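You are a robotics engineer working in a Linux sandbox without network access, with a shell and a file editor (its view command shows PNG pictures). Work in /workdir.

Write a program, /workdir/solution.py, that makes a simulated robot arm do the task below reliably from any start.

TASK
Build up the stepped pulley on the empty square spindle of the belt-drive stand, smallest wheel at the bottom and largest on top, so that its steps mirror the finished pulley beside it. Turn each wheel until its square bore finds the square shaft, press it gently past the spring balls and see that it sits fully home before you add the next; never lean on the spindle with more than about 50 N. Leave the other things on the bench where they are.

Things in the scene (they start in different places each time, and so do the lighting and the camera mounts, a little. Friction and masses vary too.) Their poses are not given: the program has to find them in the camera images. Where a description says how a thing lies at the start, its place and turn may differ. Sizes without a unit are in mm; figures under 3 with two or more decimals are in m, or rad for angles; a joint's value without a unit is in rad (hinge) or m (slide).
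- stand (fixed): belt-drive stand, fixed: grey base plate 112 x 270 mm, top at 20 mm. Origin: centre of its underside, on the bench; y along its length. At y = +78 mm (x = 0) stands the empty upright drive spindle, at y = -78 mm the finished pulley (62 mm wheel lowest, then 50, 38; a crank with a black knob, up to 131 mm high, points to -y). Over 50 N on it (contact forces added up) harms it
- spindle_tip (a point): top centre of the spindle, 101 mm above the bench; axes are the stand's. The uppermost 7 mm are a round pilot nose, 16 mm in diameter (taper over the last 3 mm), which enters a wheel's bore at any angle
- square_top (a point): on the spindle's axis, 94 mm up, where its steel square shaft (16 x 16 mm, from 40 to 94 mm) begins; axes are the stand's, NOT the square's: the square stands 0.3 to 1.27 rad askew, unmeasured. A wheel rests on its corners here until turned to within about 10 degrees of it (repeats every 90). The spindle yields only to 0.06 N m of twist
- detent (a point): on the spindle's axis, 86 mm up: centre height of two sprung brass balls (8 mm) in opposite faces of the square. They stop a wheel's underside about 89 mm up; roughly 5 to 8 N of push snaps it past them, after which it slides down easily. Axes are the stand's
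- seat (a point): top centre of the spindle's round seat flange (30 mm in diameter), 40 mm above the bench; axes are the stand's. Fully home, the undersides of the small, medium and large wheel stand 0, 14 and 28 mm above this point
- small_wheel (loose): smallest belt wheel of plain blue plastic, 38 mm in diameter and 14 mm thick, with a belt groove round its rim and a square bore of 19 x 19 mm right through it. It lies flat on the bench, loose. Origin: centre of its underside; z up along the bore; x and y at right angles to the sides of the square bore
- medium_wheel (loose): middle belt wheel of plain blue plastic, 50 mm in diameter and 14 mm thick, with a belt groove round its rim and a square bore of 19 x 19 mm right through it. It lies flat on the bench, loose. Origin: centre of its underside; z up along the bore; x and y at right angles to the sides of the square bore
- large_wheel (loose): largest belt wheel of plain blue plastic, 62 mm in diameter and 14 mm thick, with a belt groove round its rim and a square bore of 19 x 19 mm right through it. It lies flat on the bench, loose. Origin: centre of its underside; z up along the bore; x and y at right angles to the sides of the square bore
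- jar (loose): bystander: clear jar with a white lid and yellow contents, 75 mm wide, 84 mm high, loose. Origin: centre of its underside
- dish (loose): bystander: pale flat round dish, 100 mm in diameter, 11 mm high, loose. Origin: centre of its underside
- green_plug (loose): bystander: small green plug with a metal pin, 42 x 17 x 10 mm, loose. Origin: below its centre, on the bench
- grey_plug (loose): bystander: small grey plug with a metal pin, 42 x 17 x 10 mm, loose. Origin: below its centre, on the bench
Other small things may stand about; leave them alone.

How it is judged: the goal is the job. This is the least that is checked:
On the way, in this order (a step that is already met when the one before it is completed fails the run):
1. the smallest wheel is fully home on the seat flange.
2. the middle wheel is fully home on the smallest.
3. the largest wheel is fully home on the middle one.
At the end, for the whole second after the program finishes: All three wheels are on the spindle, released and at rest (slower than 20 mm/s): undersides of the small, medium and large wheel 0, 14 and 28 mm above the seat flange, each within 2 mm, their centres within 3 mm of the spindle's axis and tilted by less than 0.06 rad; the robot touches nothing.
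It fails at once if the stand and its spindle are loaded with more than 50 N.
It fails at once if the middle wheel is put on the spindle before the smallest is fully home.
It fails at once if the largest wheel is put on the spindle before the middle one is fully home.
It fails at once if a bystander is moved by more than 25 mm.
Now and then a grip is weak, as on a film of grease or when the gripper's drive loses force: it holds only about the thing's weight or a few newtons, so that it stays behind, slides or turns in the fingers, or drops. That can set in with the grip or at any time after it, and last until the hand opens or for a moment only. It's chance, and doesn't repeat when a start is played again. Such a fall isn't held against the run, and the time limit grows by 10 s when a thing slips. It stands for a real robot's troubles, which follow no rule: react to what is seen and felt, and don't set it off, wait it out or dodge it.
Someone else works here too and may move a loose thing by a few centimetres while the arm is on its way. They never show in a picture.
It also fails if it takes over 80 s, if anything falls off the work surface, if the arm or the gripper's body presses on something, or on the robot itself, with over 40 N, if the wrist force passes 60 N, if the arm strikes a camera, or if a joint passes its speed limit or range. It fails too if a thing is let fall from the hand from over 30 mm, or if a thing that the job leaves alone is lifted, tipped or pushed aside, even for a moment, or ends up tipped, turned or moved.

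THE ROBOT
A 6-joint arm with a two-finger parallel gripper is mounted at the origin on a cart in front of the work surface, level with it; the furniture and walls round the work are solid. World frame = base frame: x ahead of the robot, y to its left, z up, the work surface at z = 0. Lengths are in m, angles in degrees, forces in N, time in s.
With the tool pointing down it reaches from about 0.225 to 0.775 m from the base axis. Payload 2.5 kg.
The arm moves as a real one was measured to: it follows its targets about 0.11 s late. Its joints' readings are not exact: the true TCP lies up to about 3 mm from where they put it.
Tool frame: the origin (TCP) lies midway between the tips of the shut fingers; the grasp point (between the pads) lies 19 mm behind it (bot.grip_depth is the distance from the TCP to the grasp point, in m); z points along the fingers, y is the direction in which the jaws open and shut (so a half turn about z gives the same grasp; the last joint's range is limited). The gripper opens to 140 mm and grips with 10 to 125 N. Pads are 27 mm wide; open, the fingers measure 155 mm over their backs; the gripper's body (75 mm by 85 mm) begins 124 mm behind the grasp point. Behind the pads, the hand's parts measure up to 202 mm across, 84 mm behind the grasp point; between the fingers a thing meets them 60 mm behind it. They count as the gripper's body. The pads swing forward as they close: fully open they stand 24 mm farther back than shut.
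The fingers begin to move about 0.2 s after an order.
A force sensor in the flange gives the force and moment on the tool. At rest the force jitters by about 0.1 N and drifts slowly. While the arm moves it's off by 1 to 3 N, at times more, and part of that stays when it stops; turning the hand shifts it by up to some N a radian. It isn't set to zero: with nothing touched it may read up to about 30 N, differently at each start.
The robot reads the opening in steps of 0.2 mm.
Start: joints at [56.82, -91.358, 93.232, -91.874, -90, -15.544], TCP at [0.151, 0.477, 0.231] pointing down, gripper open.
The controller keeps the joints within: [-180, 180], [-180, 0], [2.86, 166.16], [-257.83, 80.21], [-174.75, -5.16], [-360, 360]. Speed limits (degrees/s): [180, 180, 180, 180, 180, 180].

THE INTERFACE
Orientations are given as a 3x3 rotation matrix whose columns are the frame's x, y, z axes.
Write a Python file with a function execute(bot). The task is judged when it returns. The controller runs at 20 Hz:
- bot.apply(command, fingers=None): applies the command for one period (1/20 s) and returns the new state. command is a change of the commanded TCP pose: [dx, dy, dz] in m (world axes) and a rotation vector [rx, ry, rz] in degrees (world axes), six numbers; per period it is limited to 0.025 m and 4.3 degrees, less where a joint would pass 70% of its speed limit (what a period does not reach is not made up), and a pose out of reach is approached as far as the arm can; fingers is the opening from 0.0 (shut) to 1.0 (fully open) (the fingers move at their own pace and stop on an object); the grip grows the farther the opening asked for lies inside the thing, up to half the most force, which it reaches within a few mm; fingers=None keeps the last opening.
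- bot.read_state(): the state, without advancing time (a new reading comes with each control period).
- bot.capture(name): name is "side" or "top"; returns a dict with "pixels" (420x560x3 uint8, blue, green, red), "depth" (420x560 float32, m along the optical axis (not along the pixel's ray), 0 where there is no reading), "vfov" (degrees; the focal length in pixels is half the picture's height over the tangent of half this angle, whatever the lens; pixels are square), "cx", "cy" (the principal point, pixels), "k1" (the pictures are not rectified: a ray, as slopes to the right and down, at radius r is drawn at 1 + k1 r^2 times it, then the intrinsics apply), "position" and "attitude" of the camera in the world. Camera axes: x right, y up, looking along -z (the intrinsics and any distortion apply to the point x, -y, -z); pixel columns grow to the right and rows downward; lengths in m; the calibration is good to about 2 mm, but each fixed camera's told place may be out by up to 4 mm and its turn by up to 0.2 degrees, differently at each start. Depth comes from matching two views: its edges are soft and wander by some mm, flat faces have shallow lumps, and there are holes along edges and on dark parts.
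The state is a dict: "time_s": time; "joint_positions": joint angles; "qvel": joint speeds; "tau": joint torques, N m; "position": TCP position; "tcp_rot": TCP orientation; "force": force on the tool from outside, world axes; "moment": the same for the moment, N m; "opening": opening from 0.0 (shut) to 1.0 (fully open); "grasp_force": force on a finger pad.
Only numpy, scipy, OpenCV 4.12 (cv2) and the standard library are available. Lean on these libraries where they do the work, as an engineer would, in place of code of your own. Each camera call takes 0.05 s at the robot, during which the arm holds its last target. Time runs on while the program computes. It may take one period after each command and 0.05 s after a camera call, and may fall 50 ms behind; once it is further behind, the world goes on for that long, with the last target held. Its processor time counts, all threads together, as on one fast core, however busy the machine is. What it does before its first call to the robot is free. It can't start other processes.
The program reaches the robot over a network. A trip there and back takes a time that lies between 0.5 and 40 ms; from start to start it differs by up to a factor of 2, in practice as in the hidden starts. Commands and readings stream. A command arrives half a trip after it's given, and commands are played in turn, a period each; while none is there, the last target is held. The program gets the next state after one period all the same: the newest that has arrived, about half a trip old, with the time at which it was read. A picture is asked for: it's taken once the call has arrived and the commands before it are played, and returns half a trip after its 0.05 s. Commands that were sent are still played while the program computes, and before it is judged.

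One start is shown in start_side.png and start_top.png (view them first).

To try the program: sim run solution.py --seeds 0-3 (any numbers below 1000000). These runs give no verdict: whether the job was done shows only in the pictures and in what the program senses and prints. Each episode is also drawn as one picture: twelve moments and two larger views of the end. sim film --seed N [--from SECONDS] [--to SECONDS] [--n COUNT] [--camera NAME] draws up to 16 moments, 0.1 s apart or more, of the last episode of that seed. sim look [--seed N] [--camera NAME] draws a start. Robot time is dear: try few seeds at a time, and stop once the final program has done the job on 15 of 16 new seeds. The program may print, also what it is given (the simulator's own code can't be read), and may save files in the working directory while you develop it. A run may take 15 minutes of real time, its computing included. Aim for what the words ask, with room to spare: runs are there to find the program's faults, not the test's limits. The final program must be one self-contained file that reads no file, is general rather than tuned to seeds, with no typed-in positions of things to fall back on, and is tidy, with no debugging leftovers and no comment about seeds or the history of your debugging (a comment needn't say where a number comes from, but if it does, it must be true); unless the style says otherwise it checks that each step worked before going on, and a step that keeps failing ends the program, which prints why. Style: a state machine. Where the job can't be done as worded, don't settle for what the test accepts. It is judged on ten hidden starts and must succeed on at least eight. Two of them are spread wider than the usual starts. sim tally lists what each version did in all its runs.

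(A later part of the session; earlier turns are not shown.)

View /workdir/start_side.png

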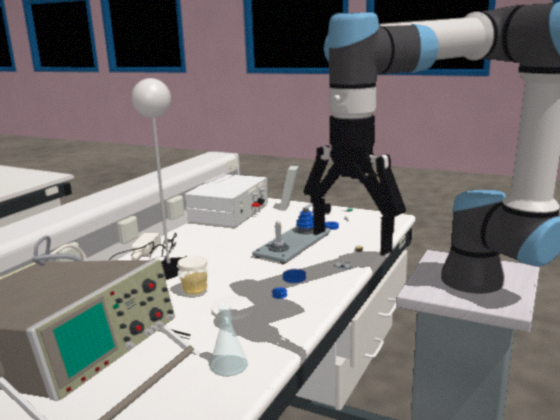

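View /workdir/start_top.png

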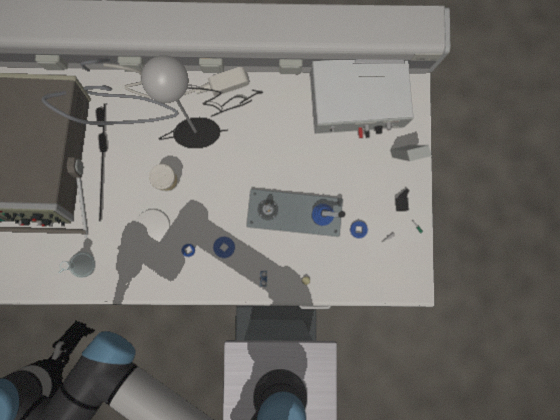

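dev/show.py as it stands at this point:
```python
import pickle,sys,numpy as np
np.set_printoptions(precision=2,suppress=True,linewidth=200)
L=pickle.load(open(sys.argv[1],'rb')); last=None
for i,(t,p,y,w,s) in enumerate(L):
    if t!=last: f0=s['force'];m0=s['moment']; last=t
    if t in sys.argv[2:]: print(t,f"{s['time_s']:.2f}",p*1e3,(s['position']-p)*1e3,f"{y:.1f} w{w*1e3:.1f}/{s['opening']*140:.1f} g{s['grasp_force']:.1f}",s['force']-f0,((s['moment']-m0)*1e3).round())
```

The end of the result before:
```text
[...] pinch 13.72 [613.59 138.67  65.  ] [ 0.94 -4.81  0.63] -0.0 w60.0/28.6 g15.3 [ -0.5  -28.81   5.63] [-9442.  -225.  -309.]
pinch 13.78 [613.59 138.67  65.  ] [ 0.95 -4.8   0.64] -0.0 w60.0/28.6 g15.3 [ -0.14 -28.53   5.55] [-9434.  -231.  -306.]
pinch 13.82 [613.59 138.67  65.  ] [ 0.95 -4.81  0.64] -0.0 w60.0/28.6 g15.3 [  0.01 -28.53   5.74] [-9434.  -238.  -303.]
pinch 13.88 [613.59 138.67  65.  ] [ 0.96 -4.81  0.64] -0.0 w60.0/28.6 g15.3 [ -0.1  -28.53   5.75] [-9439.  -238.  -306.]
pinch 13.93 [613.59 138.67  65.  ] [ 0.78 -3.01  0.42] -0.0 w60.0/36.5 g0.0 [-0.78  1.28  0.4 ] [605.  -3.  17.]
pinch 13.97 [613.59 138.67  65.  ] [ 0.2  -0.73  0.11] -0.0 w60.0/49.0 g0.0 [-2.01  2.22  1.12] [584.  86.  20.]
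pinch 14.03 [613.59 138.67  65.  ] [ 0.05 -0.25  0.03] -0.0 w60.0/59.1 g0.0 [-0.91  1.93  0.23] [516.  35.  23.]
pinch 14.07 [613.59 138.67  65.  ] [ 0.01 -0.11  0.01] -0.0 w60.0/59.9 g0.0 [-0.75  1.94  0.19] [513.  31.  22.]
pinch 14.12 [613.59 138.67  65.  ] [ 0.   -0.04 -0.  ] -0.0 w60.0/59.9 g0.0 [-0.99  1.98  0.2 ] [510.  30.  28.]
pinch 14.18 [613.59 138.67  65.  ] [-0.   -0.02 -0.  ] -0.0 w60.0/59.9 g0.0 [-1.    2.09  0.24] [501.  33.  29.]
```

```bash
cd /workdir; python3 dev/show.py dev/e1.pkl bench grip nose | cut -c1-150; python3 dev/show.py dev/e1.pkl twist press | head -30
```

View /workdir/pics/film_13_0.png

```text
bench 16.43 [413.47 236.84  12.  ] [-0.35 -0.11  4.51] -44.7 w70.0/70.1 g0.0 [0. 0. 0.] [0. 0. 0.]
bench 16.48 [413.47 236.84  12.  ] [-0.38 -0.11  1.75] -44.7 w70.0/70.1 g0.0 [1.01 0.7  0.64] [  5. -35. -10.]
bench 16.52 [413.47 236.84  12.  ] [-0.23 -0.07  0.65] -44.7 w70.0/70.1 g0.0 [0.69 0.42 1.21] [ -5. -13. -13.]
bench 16.57 [413.47 236.84  12.  ] [-0.16 -0.05  0.2 ] -44.7 w70.0/70.1 g0.0 [0.75 0.36 1.27] [  9. -16. -11.]
bench 16.62 [413.47 236.84  11.6 ] [-0.08 -0.02  0.45] -44.7 w70.0/70.1 g0.0 [0.59 0.46 1.47] [  9.  -7. -10.]
bench 16.68 [413.47 236.84  11.2 ] [-0.03 -0.01  0.7 ] -44.7 w70.0/70.1 g0.0 [0.63 0.48 1.64] [ 2. -7. -9.]
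bench 16.73 [413.47 236.84  10.8 ] [0.   0.   0.84] -44.7 w70.0/70.1 g0.0 [0.52 0.72 1.17] [ 8. -9. -2.]
bench 16.77 [413.47 236.84  10.4 ] [ 0.   -0.    0.88] -44.7 w70.0/70.1 g0.0 [0.48 0.45 1.37] [ 5. -2.  4.]
bench 16.82 [413.47 236.84  10.  ] [-0.01 -0.01  0.89] -44.7 w70.0/70.1 g0.0 [0.72 0.32 1.37] [  8.  -6. -13.]
bench 16.88 [413.47 236.84   9.6 ] [-0.01  0.    0.9 ] -44.7 w70.0/70.1 g0.0 [0.81 0.38 1.53] [ -1. -10.  -9.]
bench 16.93 [413.47 236.84   9.2 ] [-0.02 -0.01  0.9 ] -44.7 w70.0/70.1 g0.0 [ 0.98 -0.12  1.4 ] [-10. -20. -16.]
bench 16.98 [413.47 236.84   8.8 ] [-0.02 -0.    0.9 ] -44.7 w70.0/70.1 g0.0 [ 0.36 -0.26  1.45] [-17.   2.  -9.]
bench 17.02 [413.47 236.84   8.4 ] [-0.01  0.    0.91] -44.7 w70.0/70.1 g0.0 [ 0.37 -0.23  1.89] [-12.  -6. -14.]
bench 17.07 [413.47 236.84   8.  ] [-0.01  0.    0.9 ] -44.7 w70.0/70.1 g0.0 [0.54 0.51 2.  ] [  8. -15. -10.]
bench 17.12 [413.47 236.84   7.6 ] [-0.01  0.01  0.9 ] -44.7 w70.0/70.1 g0.0 [ 0.49 -0.02  2.22] [ -8. -15. -10.]
bench 17.18 [413.47 236.84   7.2 ] [-0.01  0.    0.91] -44.7 w70.0/70.1 g0.0 [0.36 0.23 1.86] [-11.   2.  -4.]
bench 17.23 [413.47 236.84   6.8 ] [-0.   -0.    0.91] -44.7 w70.0/70.1 g0.0 [ 0.38 -0.22  1.73] [-10.   2.  -9.]
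bench 17.27 [413.47 236.84   6.4 ] [-0.01 -0.    0.91] -44.7 w70.0/70.1 g0.0 [0.6  0.01 1.52] [-14.  -9. -16.]
bench 17.32 [413.47 236.84   6.  ] [-0.01 -0.    0.91] -44.7 w70.0/70.1 g0.0 [ 0.22 -0.15  1.18] [-18.  -1. -13.]
bench 17.38 [413.47 236.84   5.6 ] [-0.02 -0.    0.9 ] -44.7 w70.0/70.1 g0.0 [ 0.49 -0.48  1.47] [-17.  -3. -13.]
bench 17.43 [413.47 236.84   5.2 ] [-0.   -0.    0.91] -44.7 w70.0/70.1 g0.0 [ 0.23 -0.5   1.46] [-29.  -2. -10.]
bench 17.48 [413.47 236.84   4.8 ] [-0.    0.    0.91] -44.7 w70.0/70.1 g0.0 [ 0.1  -0.34  1.26] [-36.  13. -17.]
bench 17.52 [413.47 236.84   4.4 ] [-0.03  0.    0.89] -44.7 w70.0/70.1 g0.0 [-0.15 -0.61  1.15] [-35.  17. -11.]
bench 17.57 [413.47 236.84   4.  ] [-0.01  0.    0.9 ] -44.7 w70.0/70.1 g0.0 [-0.32 -0.68  0.82] [-37.  14. -14.]
bench 17.62 [413.47 236.84   3.6 ] [-0.02 -0.    0.9 ] -44.7 w70.0/70.1 g0.0 [-0.23 -0.49  0.55] [-37.  31. -11.]
bench 17.68 [413.47 236.84   3.2 ] [-0.01 -0.    0.9 ] -44.7 w70.0/70.1 g0.0 [-0.37 -0.53  0.68] [-32.  27. -10.]
bench 17.73 [413.47 236.84   2.8 ] [-0.01 -0.01  0.9 ] -44.7 w70.0/70.1 g0.0 [-0.58  0.21  0.77] [-17.  25.  -7.]
bench 17.77 [413.47 236.84   2.4 ] [-0.01 -0.    0.9 ] -44.7 w70.0/70.1 g0.0 [-0.17  0.36  1.15] [-4. 34. -6.]
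bench 17.82 [413.47 236.84   2.  ] [-0.01 -0.01  0.9 ] -44.7 w70.0/70.1 g0.0 [-0.03  0.25  1.42] [ 1. 31. -5.]
bench 17.88 [413.47 236.84   1.6 ] [-0.01  0.    0.9 ] -44.7 w70.0/70.1 g0.0 [-0.14  0.43  0.91] [-3. 25. -2.]
bench 17.93 [413.47 236.84   1.2 ] [-0.01 -0.    0.9 ] -44.7 w70.0/70.1 g0.0 [0.07 0.47 1.3 ] [  7.   9. -12.]
bench 17.98 [413.47 236.84   0.8 ] [-0.01 -0.    0.91] -44.7 w70.0/70.1 g0.0 [-0.03  0.39  1.89] [-6.  3. -6.]
bench 18.02 [413.47 236.84   0.4 ] [-0.01 -0.01  0.9 ] -44.7 w70.0/70.1 g0.0 [0.76 0.21 2.11] [ -3. -16. -16.]
bench 18.07 [413.47 236.84  -0.  ] [-0.02 -0.    0.9 ] -44.7 w70.0/70.1 g0.0 [0.73 0.56 2.05] [  3. -16.  -0.]
bench 18.12 [413.47 236.84  -0.4 ] [-0.01  0.01  0.9 ] -44.7 w70.0/70.1 g0.0 [0.6  0.56 1.89] [  6. -11. -12.]
bench 18.18 [413.47 236.84  -0.8 ] [-0.01  0.    0.91] -44.7 w70.0/70.1 g0.0 [0.87 0.44 1.35] [ 3. -9. -2.]
bench 18.23 [413.47 236.84  -1.2 ] [-0.01 -0.01  0.91] -44.7 w70.0/70.1 g0.0 [ 0.17 -0.32  1.56] [ 0.  5. -5.]
bench 18.27 [413.47 236.84  -1.6 ] [-0.01  0.    0.91] -44.7 w70.0/70.1 g0.0 [0.24 0.08 1.37] [-10.  -4.  -8.]
bench 18.32 [413.47 236.84  -2.  ] [-0.01 -0.01  0.9 ] -44.7 w70.0/70.1 g0.0 [ 0.55 -0.49  1.66] [-24.  -4. -21.]
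bench 18.38 [413.47 236.84  -2.4 ] [-0.01 -0.    0.9 ] -44.7 w70.0/70.1 g0.0 [ 0.2  -0.07  1.86] [-18.   1.  -5.]
bench 18.43 [413.47 236.84  -2.8 ] [-0.   -0.    0.91] -44.7 w70.0/70.1 g0.0 [ 0.23 -0.24  2.07] [-22.   0. -17.]
bench 18.48 [413.47 236.84  -3.2 ] [-0.01  0.    0.91] -44.7 w70.0/70.1 g0.0 [ 0.72 -0.31  1.97] [-14. -13. -12.]
bench 18.52 [413.47 236.84  -3.6 ] [-0.01 -0.    0.9 ] -44.7 w70.0/70.1 g0.0 [ 0.48 -0.38  2.45] [-22. -16. -11.]
bench 18.57 [413.47 236.84  -4.  ] [-0.01  0.    0.91] -44.7 w70.0/70.1 g0.7 [ 0.12 -0.34  3.5 ] [ 12. -19.  -7.]
bench 18.62 [413.47 236.84  -4.4 ] [0.08 0.03 1.16] -44.7 w70.0/70.1 g9.1 [-6.98 -1.69 19.75] [-722. 2547.  -30.]
bench 18.68 [413.47 236.84  -4.4 ] [0.13 0.06 1.1 ] -44.7 w70.0/70.1 g14.1 [-10.77  -2.59  30.3 ] [-1204.  4084.   -60.]
bench 18.73 [413.47 236.84  -4.4 ] [0.16 0.06 1.08] -44.7 w70.0/70.1 g16.0 [-12.78  -2.91  33.82] [-1456.  4751.   -68.]
bench 18.77 [413.47 236.84  -4.4 ] [0.16 0.06 1.07] -44.7 w70.0/70.1 g16.3 [-13.26  -3.24  34.42] [-1542.  4934.   -78.]
bench 18.82 [413.47 236.84  -4.4 ] [0.16 0.07 1.07] -44.7 w70.0/70.1 g16.4 [-13.01  -3.47  34.61] [-1570.  4989.   -84.]
bench 18.88 [413.47 236.84  -4.4 ] [0.16 0.07 1.07] -44.7 w70.0/70.1 g16.4 [-13.27  -3.38  34.52] [-1582.  4996.   -82.]
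bench 18.93 [413.47 236.84  -3.09] [ 0.16  0.06 -0.23] -44.7 w70.0/70.1 g15.6 [-12.68  -3.15  33.05] [-1531.  4789.   -82.]
bench 18.98 [413.47 236.84  -0.65] [ 0.04  0.04 -2.51] -44.7 w70.0/70.1 g4.3 [-4.86 -1.76 10.04] [-632. 1677.  -86.]
bench 19.02 [413.47 236.84   0.67] [-0.04  0.02 -3.17] -44.7 w70.0/70.1 g0.0 [ 0.57 -0.34  1.11] [-10. -11. -11.]
grip 19.07 [413.47 236.84   0.67] [-0.02  0.01 -1.85] -44.7 w30.0/70.1 g0.0 [0. 0. 0.] [0. 0. 0.]
grip 19.12 [413.47 236.84   0.67] [ 0.07  0.03 -0.78] -44.7 w30.0/70.1 g0.0 [0.04 0.7  0.63] [18. -5.  9.]
grip 19.18 [413.47 236.84   0.67] [ 0.09  0.03 -0.27] -44.7 w30.0/70.1 g0.0 [-0.22  1.52  0.06] [24.  4. 18.]
grip 19.23 [413.47 236.84   0.67] [ 0.05  0.02 -0.08] -44.7 w30.0/70.1 g0.0 [0.06 1.23 0.23] [32. -4. 12.]
grip 19.27 [413.47 236.84   0.67] [ 0.05  0.01 -0.02] -44.7 w30.0/62.1 g0.0 [-0.18  1.36 -0.21] [35.  1.  8.]
grip 19.32 [413.47 236.84   0.67] [0.02 0.01 0.  ] -44.7 w30.0/49.8 g0.0 [-0.17  1.49 -0.55] [18.  2.  8.]
grip 19.38 [413.47 236.84   0.67] [-0.01 -0.01 -0.01] -44.7 w30.0/37.2 g1.7 [-0.58  0.68 -0.99] [ 139. -238.   38.]
grip 19.43 [413.47 236.84   0.67] [0.32 0.07 0.42] -44.7 w30.0/32.9 g60.6 [-2.38  0.64  7.68] [-275.  773.  -16.]
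grip 19.48 [413.47 236.84   0.67] [0.31 0.08 0.41] -44.7 w30.0/32.9 g60.6 [-2.23  0.57  7.83] [-249.  691.  -16.]
grip 19.52 [413.47 236.84   0.67] [0.32 0.07 0.41] -44.7 w30.0/32.9 g60.6 [-1.85  0.35  8.09] [-247.  684.  -16.]
grip 19.57 [413.47 236.84   0.67] [0.3  0.06 0.41] -44.7 w30.0/32.9 g60.6 [-1.95  0.78  8.03] [-247.  675.  -18.]
grip 19.62 [413.47 236.84   0.67] [0.31 0.07 0.41] -44.7 w30.0/32.9 g60.6 [-1.93  0.74  7.95] [-240.  676.  -16.]
grip 19.68 [413.47 236.84   0.67] [0.31 0.06 0.41] -44.7 w30.0/32.9 g60.6 [-2.1   0.43  7.95] [-245.  677.  -11.]
grip 19.73 [413.47 236.84   0.67] [0.31 0.06 0.42] -44.7 w30.0/32.9 g60.6 [-2.07  0.68  8.17] [-239.  683.   -5.]
grip 19.77 [413.47 236.84   0.67] [0.3  0.07 0.41] -44.7 w30.0/32.9 g60.6 [-2.31  0.62  8.11] [-237.  681.  -11.]
grip 19.82 [413.47 236.84   0.67] [0.31 0.06 0.41] -44.7 w30.0/32.9 g60.6 [-2.24  0.74  8.11] [-246.  673.   -9.]
grip 19.88 [413.47 236.84   0.67] [0.31 0.07 0.42] -44.7 w30.0/32.9 g60.6 [-2.31  0.6   8.28] [-251.  676.   -8.]
grip 19.93 [413.47 236.84   0.67] [0.3  0.06 0.41] -44.7 w30.0/32.9 g60.6 [-1.93  0.62  8.14] [-249.  683.  -21.]
grip 19.98 [413.47 236.84   0.67] [0.31 0.06 0.42] -44.7 w30.0/32.9 g60.6 [-2.08  0.45  8.03] [-243.  671.  -12.]
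grip 20.02 [413.47 236.84   0.67] [0.31 0.07 0.42] -44.7 w30.0/32.9 g60.6 [-2.22  0.79  8.29] [-241.  680.  -17.]
nose 22.07 [613.59 138.67 108.  ] [-0.15 -0.02  2.67] -44.7 w30.0/32.9 g60.9 [0. 0. 0.] [0. 0. 0.]
nose 22.12 [613.59 138.67 108.  ] [-0.16 -0.02  1.03] -44.7 w30.0/32.9 g60.9 [ 0.09 -0.11 -0.29] [-9.  1. -8.]
nose 22.18 [613.59 138.67 108.  ] [-0.15 -0.02  0.31] -44.7 w30.0/32.9 g60.9 [-0.12 -0.13  0.12] [-11.  -4.   3.]
nose 22.23 [613.59 138.67 108.  ] [-0.1  -0.    0.07] -44.7 w30.0/32.9 g60.9 [ 0.06  0.24 -0.15] [-7. -2. 10.]
nose 22.27 [613.59 138.67 107.6 ] [-0.05 -0.    0.4 ] -44.7 w30.0/32.9 g60.9 [-0.19  0.11  0.11] [ 4. 12. 10.]
nose 22.32 [613.59 138.67 107.2 ] [-0.02 -0.    0.68] -44.7 w30.0/32.9 g60.9 [0.12 0.21 0.21] [-10.  -0.  -1.]
nose 22.38 [613.59 138.67 106.8 ] [-0.01  0.    0.82] -44.7 w30.0/32.9 g60.9 [0.32 0.6  0.42] [11.  6.  6.]
nose 22.43 [613.59 138.67 106.4 ] [-0.02 -0.    0.86] -44.7 w30.0/32.9 g60.9 [0.57 0.55 0.53] [11. -3.  5.]
nose 22.48 [613.59 138.67 106.  ] [-0.02 -0.    0.88] -44.7 w30.0/32.9 g60.9 [0.62 0.35 0.35] [ 6. -9.  1.]
nose 22.52 [613.59 138.67 105.6 ] [-0.02  0.    0.89] -44.7 w30.0/32.9 g60.9 [0.32 0.36 0.23] [  2. -12.   7.]
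nose 22.57 [613.59 138.67 105.2 ] [-0.02 -0.01  0.88] -44.7 w30.0/32.9 g60.9 [0.05 0.35 0.48] [ -9. -19.   1.]
nose 22.62 [613.59 138.67 104.8 ] [-0.03 -0.    0.87] -44.7 w30.0/32.9 g60.9 [ 0.22 -0.16  0.17] [-5. -1.  7.]
nose 22.68 [613.59 138.67 104.4 ] [-0.03 -0.    0.88] -44.7 w30.0/32.9 g60.9 [ 0.05 -0.57 -0.04] [-12.   0.   2.]
nose 22.73 [613.59 138.67 104.  ] [-0.03  0.    0.89] -44.7 w30.0/32.9 g60.9 [ 0.11 -0.29 -0.36] [-8. -4. -3.]
nose 22.77 [613.59 138.67 103.6 ] [-0.02  0.    0.88] -44.7 w30.0/32.9 g60.9 [ 0.39 -0.06 -0.15] [-2. -7. -1.]
nose 22.82 [613.59 138.67 103.2 ] [-0.03 -0.    0.88] -44.7 w30.0/32.9 g60.9 [ 0.4   1.15 -0.08] [12. -7.  1.]
nose 22.88 [613.59 138.67 102.8 ] [-0.03  0.    0.89] -44.7 w30.0/32.9 g60.9 [0.02 0.94 0.43] [13. -5.  3.]
nose 22.93 [613.59 138.67 102.4 ] [-0.02  0.    0.88] -44.7 w30.0/32.9 g60.9 [0.33 0.51 0.61] [-1. -4. -1.]
nose 22.98 [613.59 138.67 102.  ] [-0.02  0.    0.88] -44.7 w30.0/32.9 g60.9 [0.32 0.31 0.6 ] [ -6. -17.   1.]
nose 23.02 [613.59 138.67 101.6 ] [-0.02 -0.    0.88] -44.7 w30.0/32.9 g60.9 [ 0.07 -0.11  0.72] [-13.  -2.  -5.]
nose 23.07 [613.59 138.67 101.2 ] [-0.03 -0.    0.88] -44.7 w30.0/32.9 g60.9 [ 0.31 -0.78  0.93] [-24. -17.  -0.]
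nose 23.12 [613.59 138.67 100.8 ] [-0.03 -0.01  0.87] -44.7 w30.0/32.9 g60.9 [-0.16 -0.44  1.07] [-21.  -1.  -5.]
nose 23.18 [613.59 138.67 100.4 ] [-0.02 -0.01  0.88] -44.7 w30.0/32.9 g60.9 [-0.27 -0.08  0.25] [-6.  4. -3.]
nose 23.23 [613.59 138.67 100.  ] [-0.03  0.01  0.88] -44.7 w30.0/32.9 g60.9 [-0.59  0.57  0.6 ] [ 2. 14. -5.]
nose 23.27 [613.59 138.67  99.6 ] [-0.02 -0.01  0.88] -44.7 w30.0/32.9 g60.9 [-0.31  0.42  0.08] [-0.  8. -2.]
nose 23.32 [613.59 138.67  99.2 ] [-0.02 -0.    0.87] -44.7 w30.0/32.9 g60.9 [-0.26  0.29  0.3 ] [ 0. -2. -1.]
nose 23.38 [613.59 138.67  98.8 ] [-0.03  0.    0.88] -44.7 w30.0/32.9 g60.9 [-0.18  0.43  0.27] [-10.  -2.  11.]
nose 23.43 [613.59 138.67  98.4 ] [-0.03 -0.    0.87] -44.7 w30.0/32.9 g60.9 [0.22 0.15 0.5 ] [-7. 13. -6.]
nose 23.48 [613.59 138.67  98.  ] [-0.03 -0.    0.88] -44.7 w30.0/32.9 g60.9 [-0.01  0.04  0.47] [9. 6. 3.]
nose 23.52 [613.59 138.67  97.6 ] [-0.03 -0.    0.87] -44.7 w30.0/32.9 g60.9 [-0.08  0.41  0.68] [1. 3. 0.]
nose 23.57 [613.59 138.67  97.2 ] [-0.02 -0.    0.87] -44.7 w30.0/32.9 g60.9 [ 0.18 -0.06  0.51] [-15.  -7.   3.]
nose 23.62 [613.59 138.67  96.8 ] [-0.02 -0.01  0.88] -44.7 w30.0/32.9 g60.9 [ 0.14 -0.5   0.03] [-21.  10.   6.]
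nose 23.68 [613.59 138.67  96.4 ] [-0.03  0.    0.88] -44.7 w30.0/32.9 g60.9 [-0.56 -0.64  0.74] [-18.   9.   0.]
nose 23.73 [613.59 138.67  96.  ] [-0.02 -0.01  0.88] -44.7 w30.0/32.9 g60.9 [-0.28 -0.54  0.63] [-26.   5.  -6.]
nose 23.77 [613.59 138.67  95.6 ] [-0.02 -0.    0.88] -44.7 w30.0/32.9 g60.9 [-0.15 -0.21  0.63] [-13.  12.   4.]
nose 23.82 [613.59 138.67  95.2 ] [-0.03 -0.01  0.87] -44.7 w30.0/32.9 g60.9 [ 0.33 -0.06  0.6 ] [-15.   2.   1.]
nose 23.88 [613.59 138.67  94.8 ] [-0.03  0.    0.89] -44.7 w30.0/32.9 g60.9 [-0.03 -0.23  1.16] [-12.   0.  -6.]
nose 23.93 [613.59 138.67  94.4 ] [ 0.02 -0.01  0.93] -44.7 w30.0/32.9 g61.1 [-0.39 -0.36  2.6 ] [-54. 153.  -5.]
nose 23.98 [613.59 138.67  94.  ] [ 0.1  -0.01  1.12] -44.7 w30.0/32.9 g61.3 [-1.51 -0.41  4.78] [-93. 400.   0.]
nose 24.02 [613.59 138.67  94.  ] [ 0.18 -0.03  0.9 ] -44.7 w30.0/32.9 g61.3 [-1.77 -0.11  6.9 ] [-125.  586.  -10.]
nose 24.07 [613.59 138.67  94.  ] [ 0.23 -0.04  0.78] -44.7 w30.0/32.9 g61.5 [-1.75 -0.25  7.23] [-160.  691.    0.]
nose 24.12 [613.59 138.67  94.  ] [ 0.25 -0.04  0.72] -44.7 w30.0/32.9 g61.5 [-1.87 -0.68  7.67] [-157.  724.   -4.]
nose 24.18 [613.59 138.67  94.  ] [ 0.26 -0.03  0.7 ] -44.7 w30.0/32.9 g61.5 [-2.09 -0.3   7.87] [-156.  717.   -9.]
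nose 24.23 [613.59 138.67  94.  ] [ 0.27 -0.04  0.7 ] -44.7 w30.0/32.9 g61.5 [-1.74 -0.35  8.29] [-158.  716.   -9.]
nose 24.27 [613.59 138.67  94.  ] [ 0.27 -0.03  0.69] -44.7 w30.0/32.9 g61.5 [-1.95 -0.58  7.68] [-156.  722.   -4.]
nose 24.32 [613.59 138.67  94.  ] [ 0.27 -0.04  0.69] -44.7 w30.0/32.9 g61.5 [-1.83 -0.57  8.04] [-169.  722.  -16.]
nose 24.38 [613.59 138.67  94.  ] [ 0.27 -0.04  0.69] -44.7 w30.0/32.9 g61.5 [-2.07 -0.53  7.66] [-163.  716.  -12.]
twist 24.54 [613.59 138.67  94.24] [ 0.27 -0.04  0.46] -43.7 w30.0/32.9 g61.5 [0. 0. 0.] [0. 0. 0.]
twist 24.59 [613.59 138.67  94.48] [ 0.24 -0.05  0.24] -42.7 w30.0/32.9 g61.5 [0.39 0.19 0.21] [-49. -53.   4.]
twist 24.64 [613.59 138.67  94.74] [ 0.21 -0.08  0.09] -41.7 w30.0/32.9 g61.3 [-0.13 -0.04 -1.42] [-142. -111.    3.]
twist 24.69 [613.59 138.67  94.91] [ 0.16 -0.12  0.02] -40.7 w30.0/32.9 g61.3 [-0.01  0.26 -2.68] [-178. -257.   -1.]
twist 24.74 [613.59 138.67  95.02] [ 0.14 -0.13  0.03] -39.7 w30.0/32.9 g61.2 [-0.02 -0.43 -3.66] [-110. -410.    3.]
twist 24.79 [613.59 138.67  95.08] [ 0.19 -0.03  0.11] -38.7 w30.0/32.9 g61.2 [ 1.23  1.37 -3.88] [ 215. -603.    9.]
twist 24.84 [613.59 138.67  95.13] [0.2  0.   0.17] -37.7 w30.0/32.9 g61.2 [ 2.68  1.21 -4.06] [ 120. -631.   -4.]
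twist 24.89 [613.59 138.67  95.17] [ 0.13 -0.03  0.17] -36.7 w30.0/32.9 g61.2 [ 0.79  0.94 -4.54] [ -99. -289.  -15.]
twist 24.94 [613.59 138.67  95.19] [ 0.01 -0.14  0.15] -35.7 w30.0/32.9 g61.2 [ 0.51  0.38 -4.4 ] [-336.    7.  -38.]
twist 24.99 [613.59 138.67  95.22] [-0.09 -0.25  0.11] -34.7 w30.0/32.9 g61.3 [-0.33 -1.14 -4.05] [-612.  296.  -67.]
twist 25.04 [613.59 138.67  95.26] [-0.21 -0.35  0.05] -33.7 w30.0/32.9 g61.3 [-1.22 -1.77 -4.15] [-890.  608.  -74.]
twist 25.09 [613.59 138.67  95.29] [-0.31 -0.47 -0.01] -32.7 w30.0/32.9 g61.4 [-1.9 -1.4 -4.5] [-1133.   914.   -92.]
twist 25.14 [613.59 138.67  95.31] [-0.44 -0.58 -0.07] -31.7 w30.0/32.9 g61.4 [-2.93 -2.56 -3.77] [-1383.  1249.  -117.]
twist 25.19 [613.59 138.67  95.37] [-0.53 -0.78 -0.26] -30.7 w30.0/32.9 g61.2 [-2.32 -3.46 -7.02] [-1843.  1058.  -101.]
twist 25.24 [613.59 138.67  95.26] [-0.67 -0.9  -0.23] -29.7 w30.0/32.9 g61.4 [-3.94 -4.9  -5.24] [-2097.  1615.  -150.]
twist 25.29 [613.59 138.67  95.24] [-0.8  -1.02 -0.27] -28.7 w30.0/32.9 g61.5 [-4.83 -4.78 -4.77] [-2370.  1980.  -179.]
twist 25.34 [613.59 138.67  95.25] [-0.93 -1.16 -0.37] -27.7 w30.0/32.9 g61.6 [-6.38 -5.13 -5.31] [-2672.  2348.  -217.]
twist 25.39 [613.59 138.67  95.23] [-1.03 -1.29 -0.4 ] -26.7 w30.0/32.9 g61.7 [-6.22 -6.57 -4.21] [-3024.  2641.  -242.]
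twist 25.44 [613.59 138.67  95.26] [-1.11 -1.43 -0.47] -25.7 w30.0/32.9 g61.7 [-7.19 -6.85 -4.62] [-3356.  2851.  -252.]
twist 25.49 [613.59 138.67  95.27] [-1.18 -1.58 -0.52] -24.7 w30.0/32.9 g61.8 [-7.8  -7.59 -3.39] [-3696.  3152.  -269.]
twist 25.54 [613.59 138.67  95.35] [-1.25 -1.73 -0.59] -23.7 w30.0/32.9 g61.9 [-9.22 -8.84 -3.32] [-4030.  3455.  -286.]
twist 25.59 [613.59 138.67  95.43] [-1.33 -1.86 -0.67] -22.7 w30.0/32.9 g61.9 [-9.07 -9.75 -3.35] [-4365.  3688.  -305.]
twist 25.64 [613.59 138.67  95.5 ] [-1.41 -2.03 -0.74] -21.7 w30.0/32.9 g62.0 [-10.37  -9.97  -3.79] [-4687.  3890.  -308.]
twist 25.69 [613.59 138.67  95.56] [-1.49 -2.17 -0.78] -20.7 w30.0/32.9 g62.0 [-11.21 -11.21  -3.23] [-5012.  4088.  -331.]
twist 25.74 [613.59 138.67  95.64] [-1.57 -2.33 -0.85] -19.7 w30.0/32.9 g62.1 [-11.24 -11.44  -3.35] [-5334.  4281.  -341.]
twist 25.79 [613.59 138.67  95.72] [-1.65 -2.48 -0.92] -18.7 w30.0/32.9 g62.1 [-11.98 -12.72  -3.89] [-5671.  4470.  -351.]
twist 25.84 [613.59 138.67  95.77] [-1.73 -2.63 -0.95] -17.7 w30.0/32.9 g62.2 [-12.56 -13.5   -4.31] [-5997.  4658.  -362.]
twist 25.89 [613.59 138.67  95.79] [-1.83 -2.7  -0.98] -16.7 w30.0/32.7 g58.5 [-13.88 -12.44  -6.48] [-5856.  4926.  -283.]
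twist 25.94 [613.59 138.67  95.71] [-1.83 -2.9  -0.89] -15.7 w30.0/32.4 g61.3 [-12.38 -15.51  -4.59] [-6631.  4846.  -397.]
twist 25.99 [613.59 138.67  95.73] [-1.87 -3.07 -0.91] -14.7 w30.0/32.4 g61.5 [-13.99 -16.19  -3.34] [-6986.  5134.  -413.]
```

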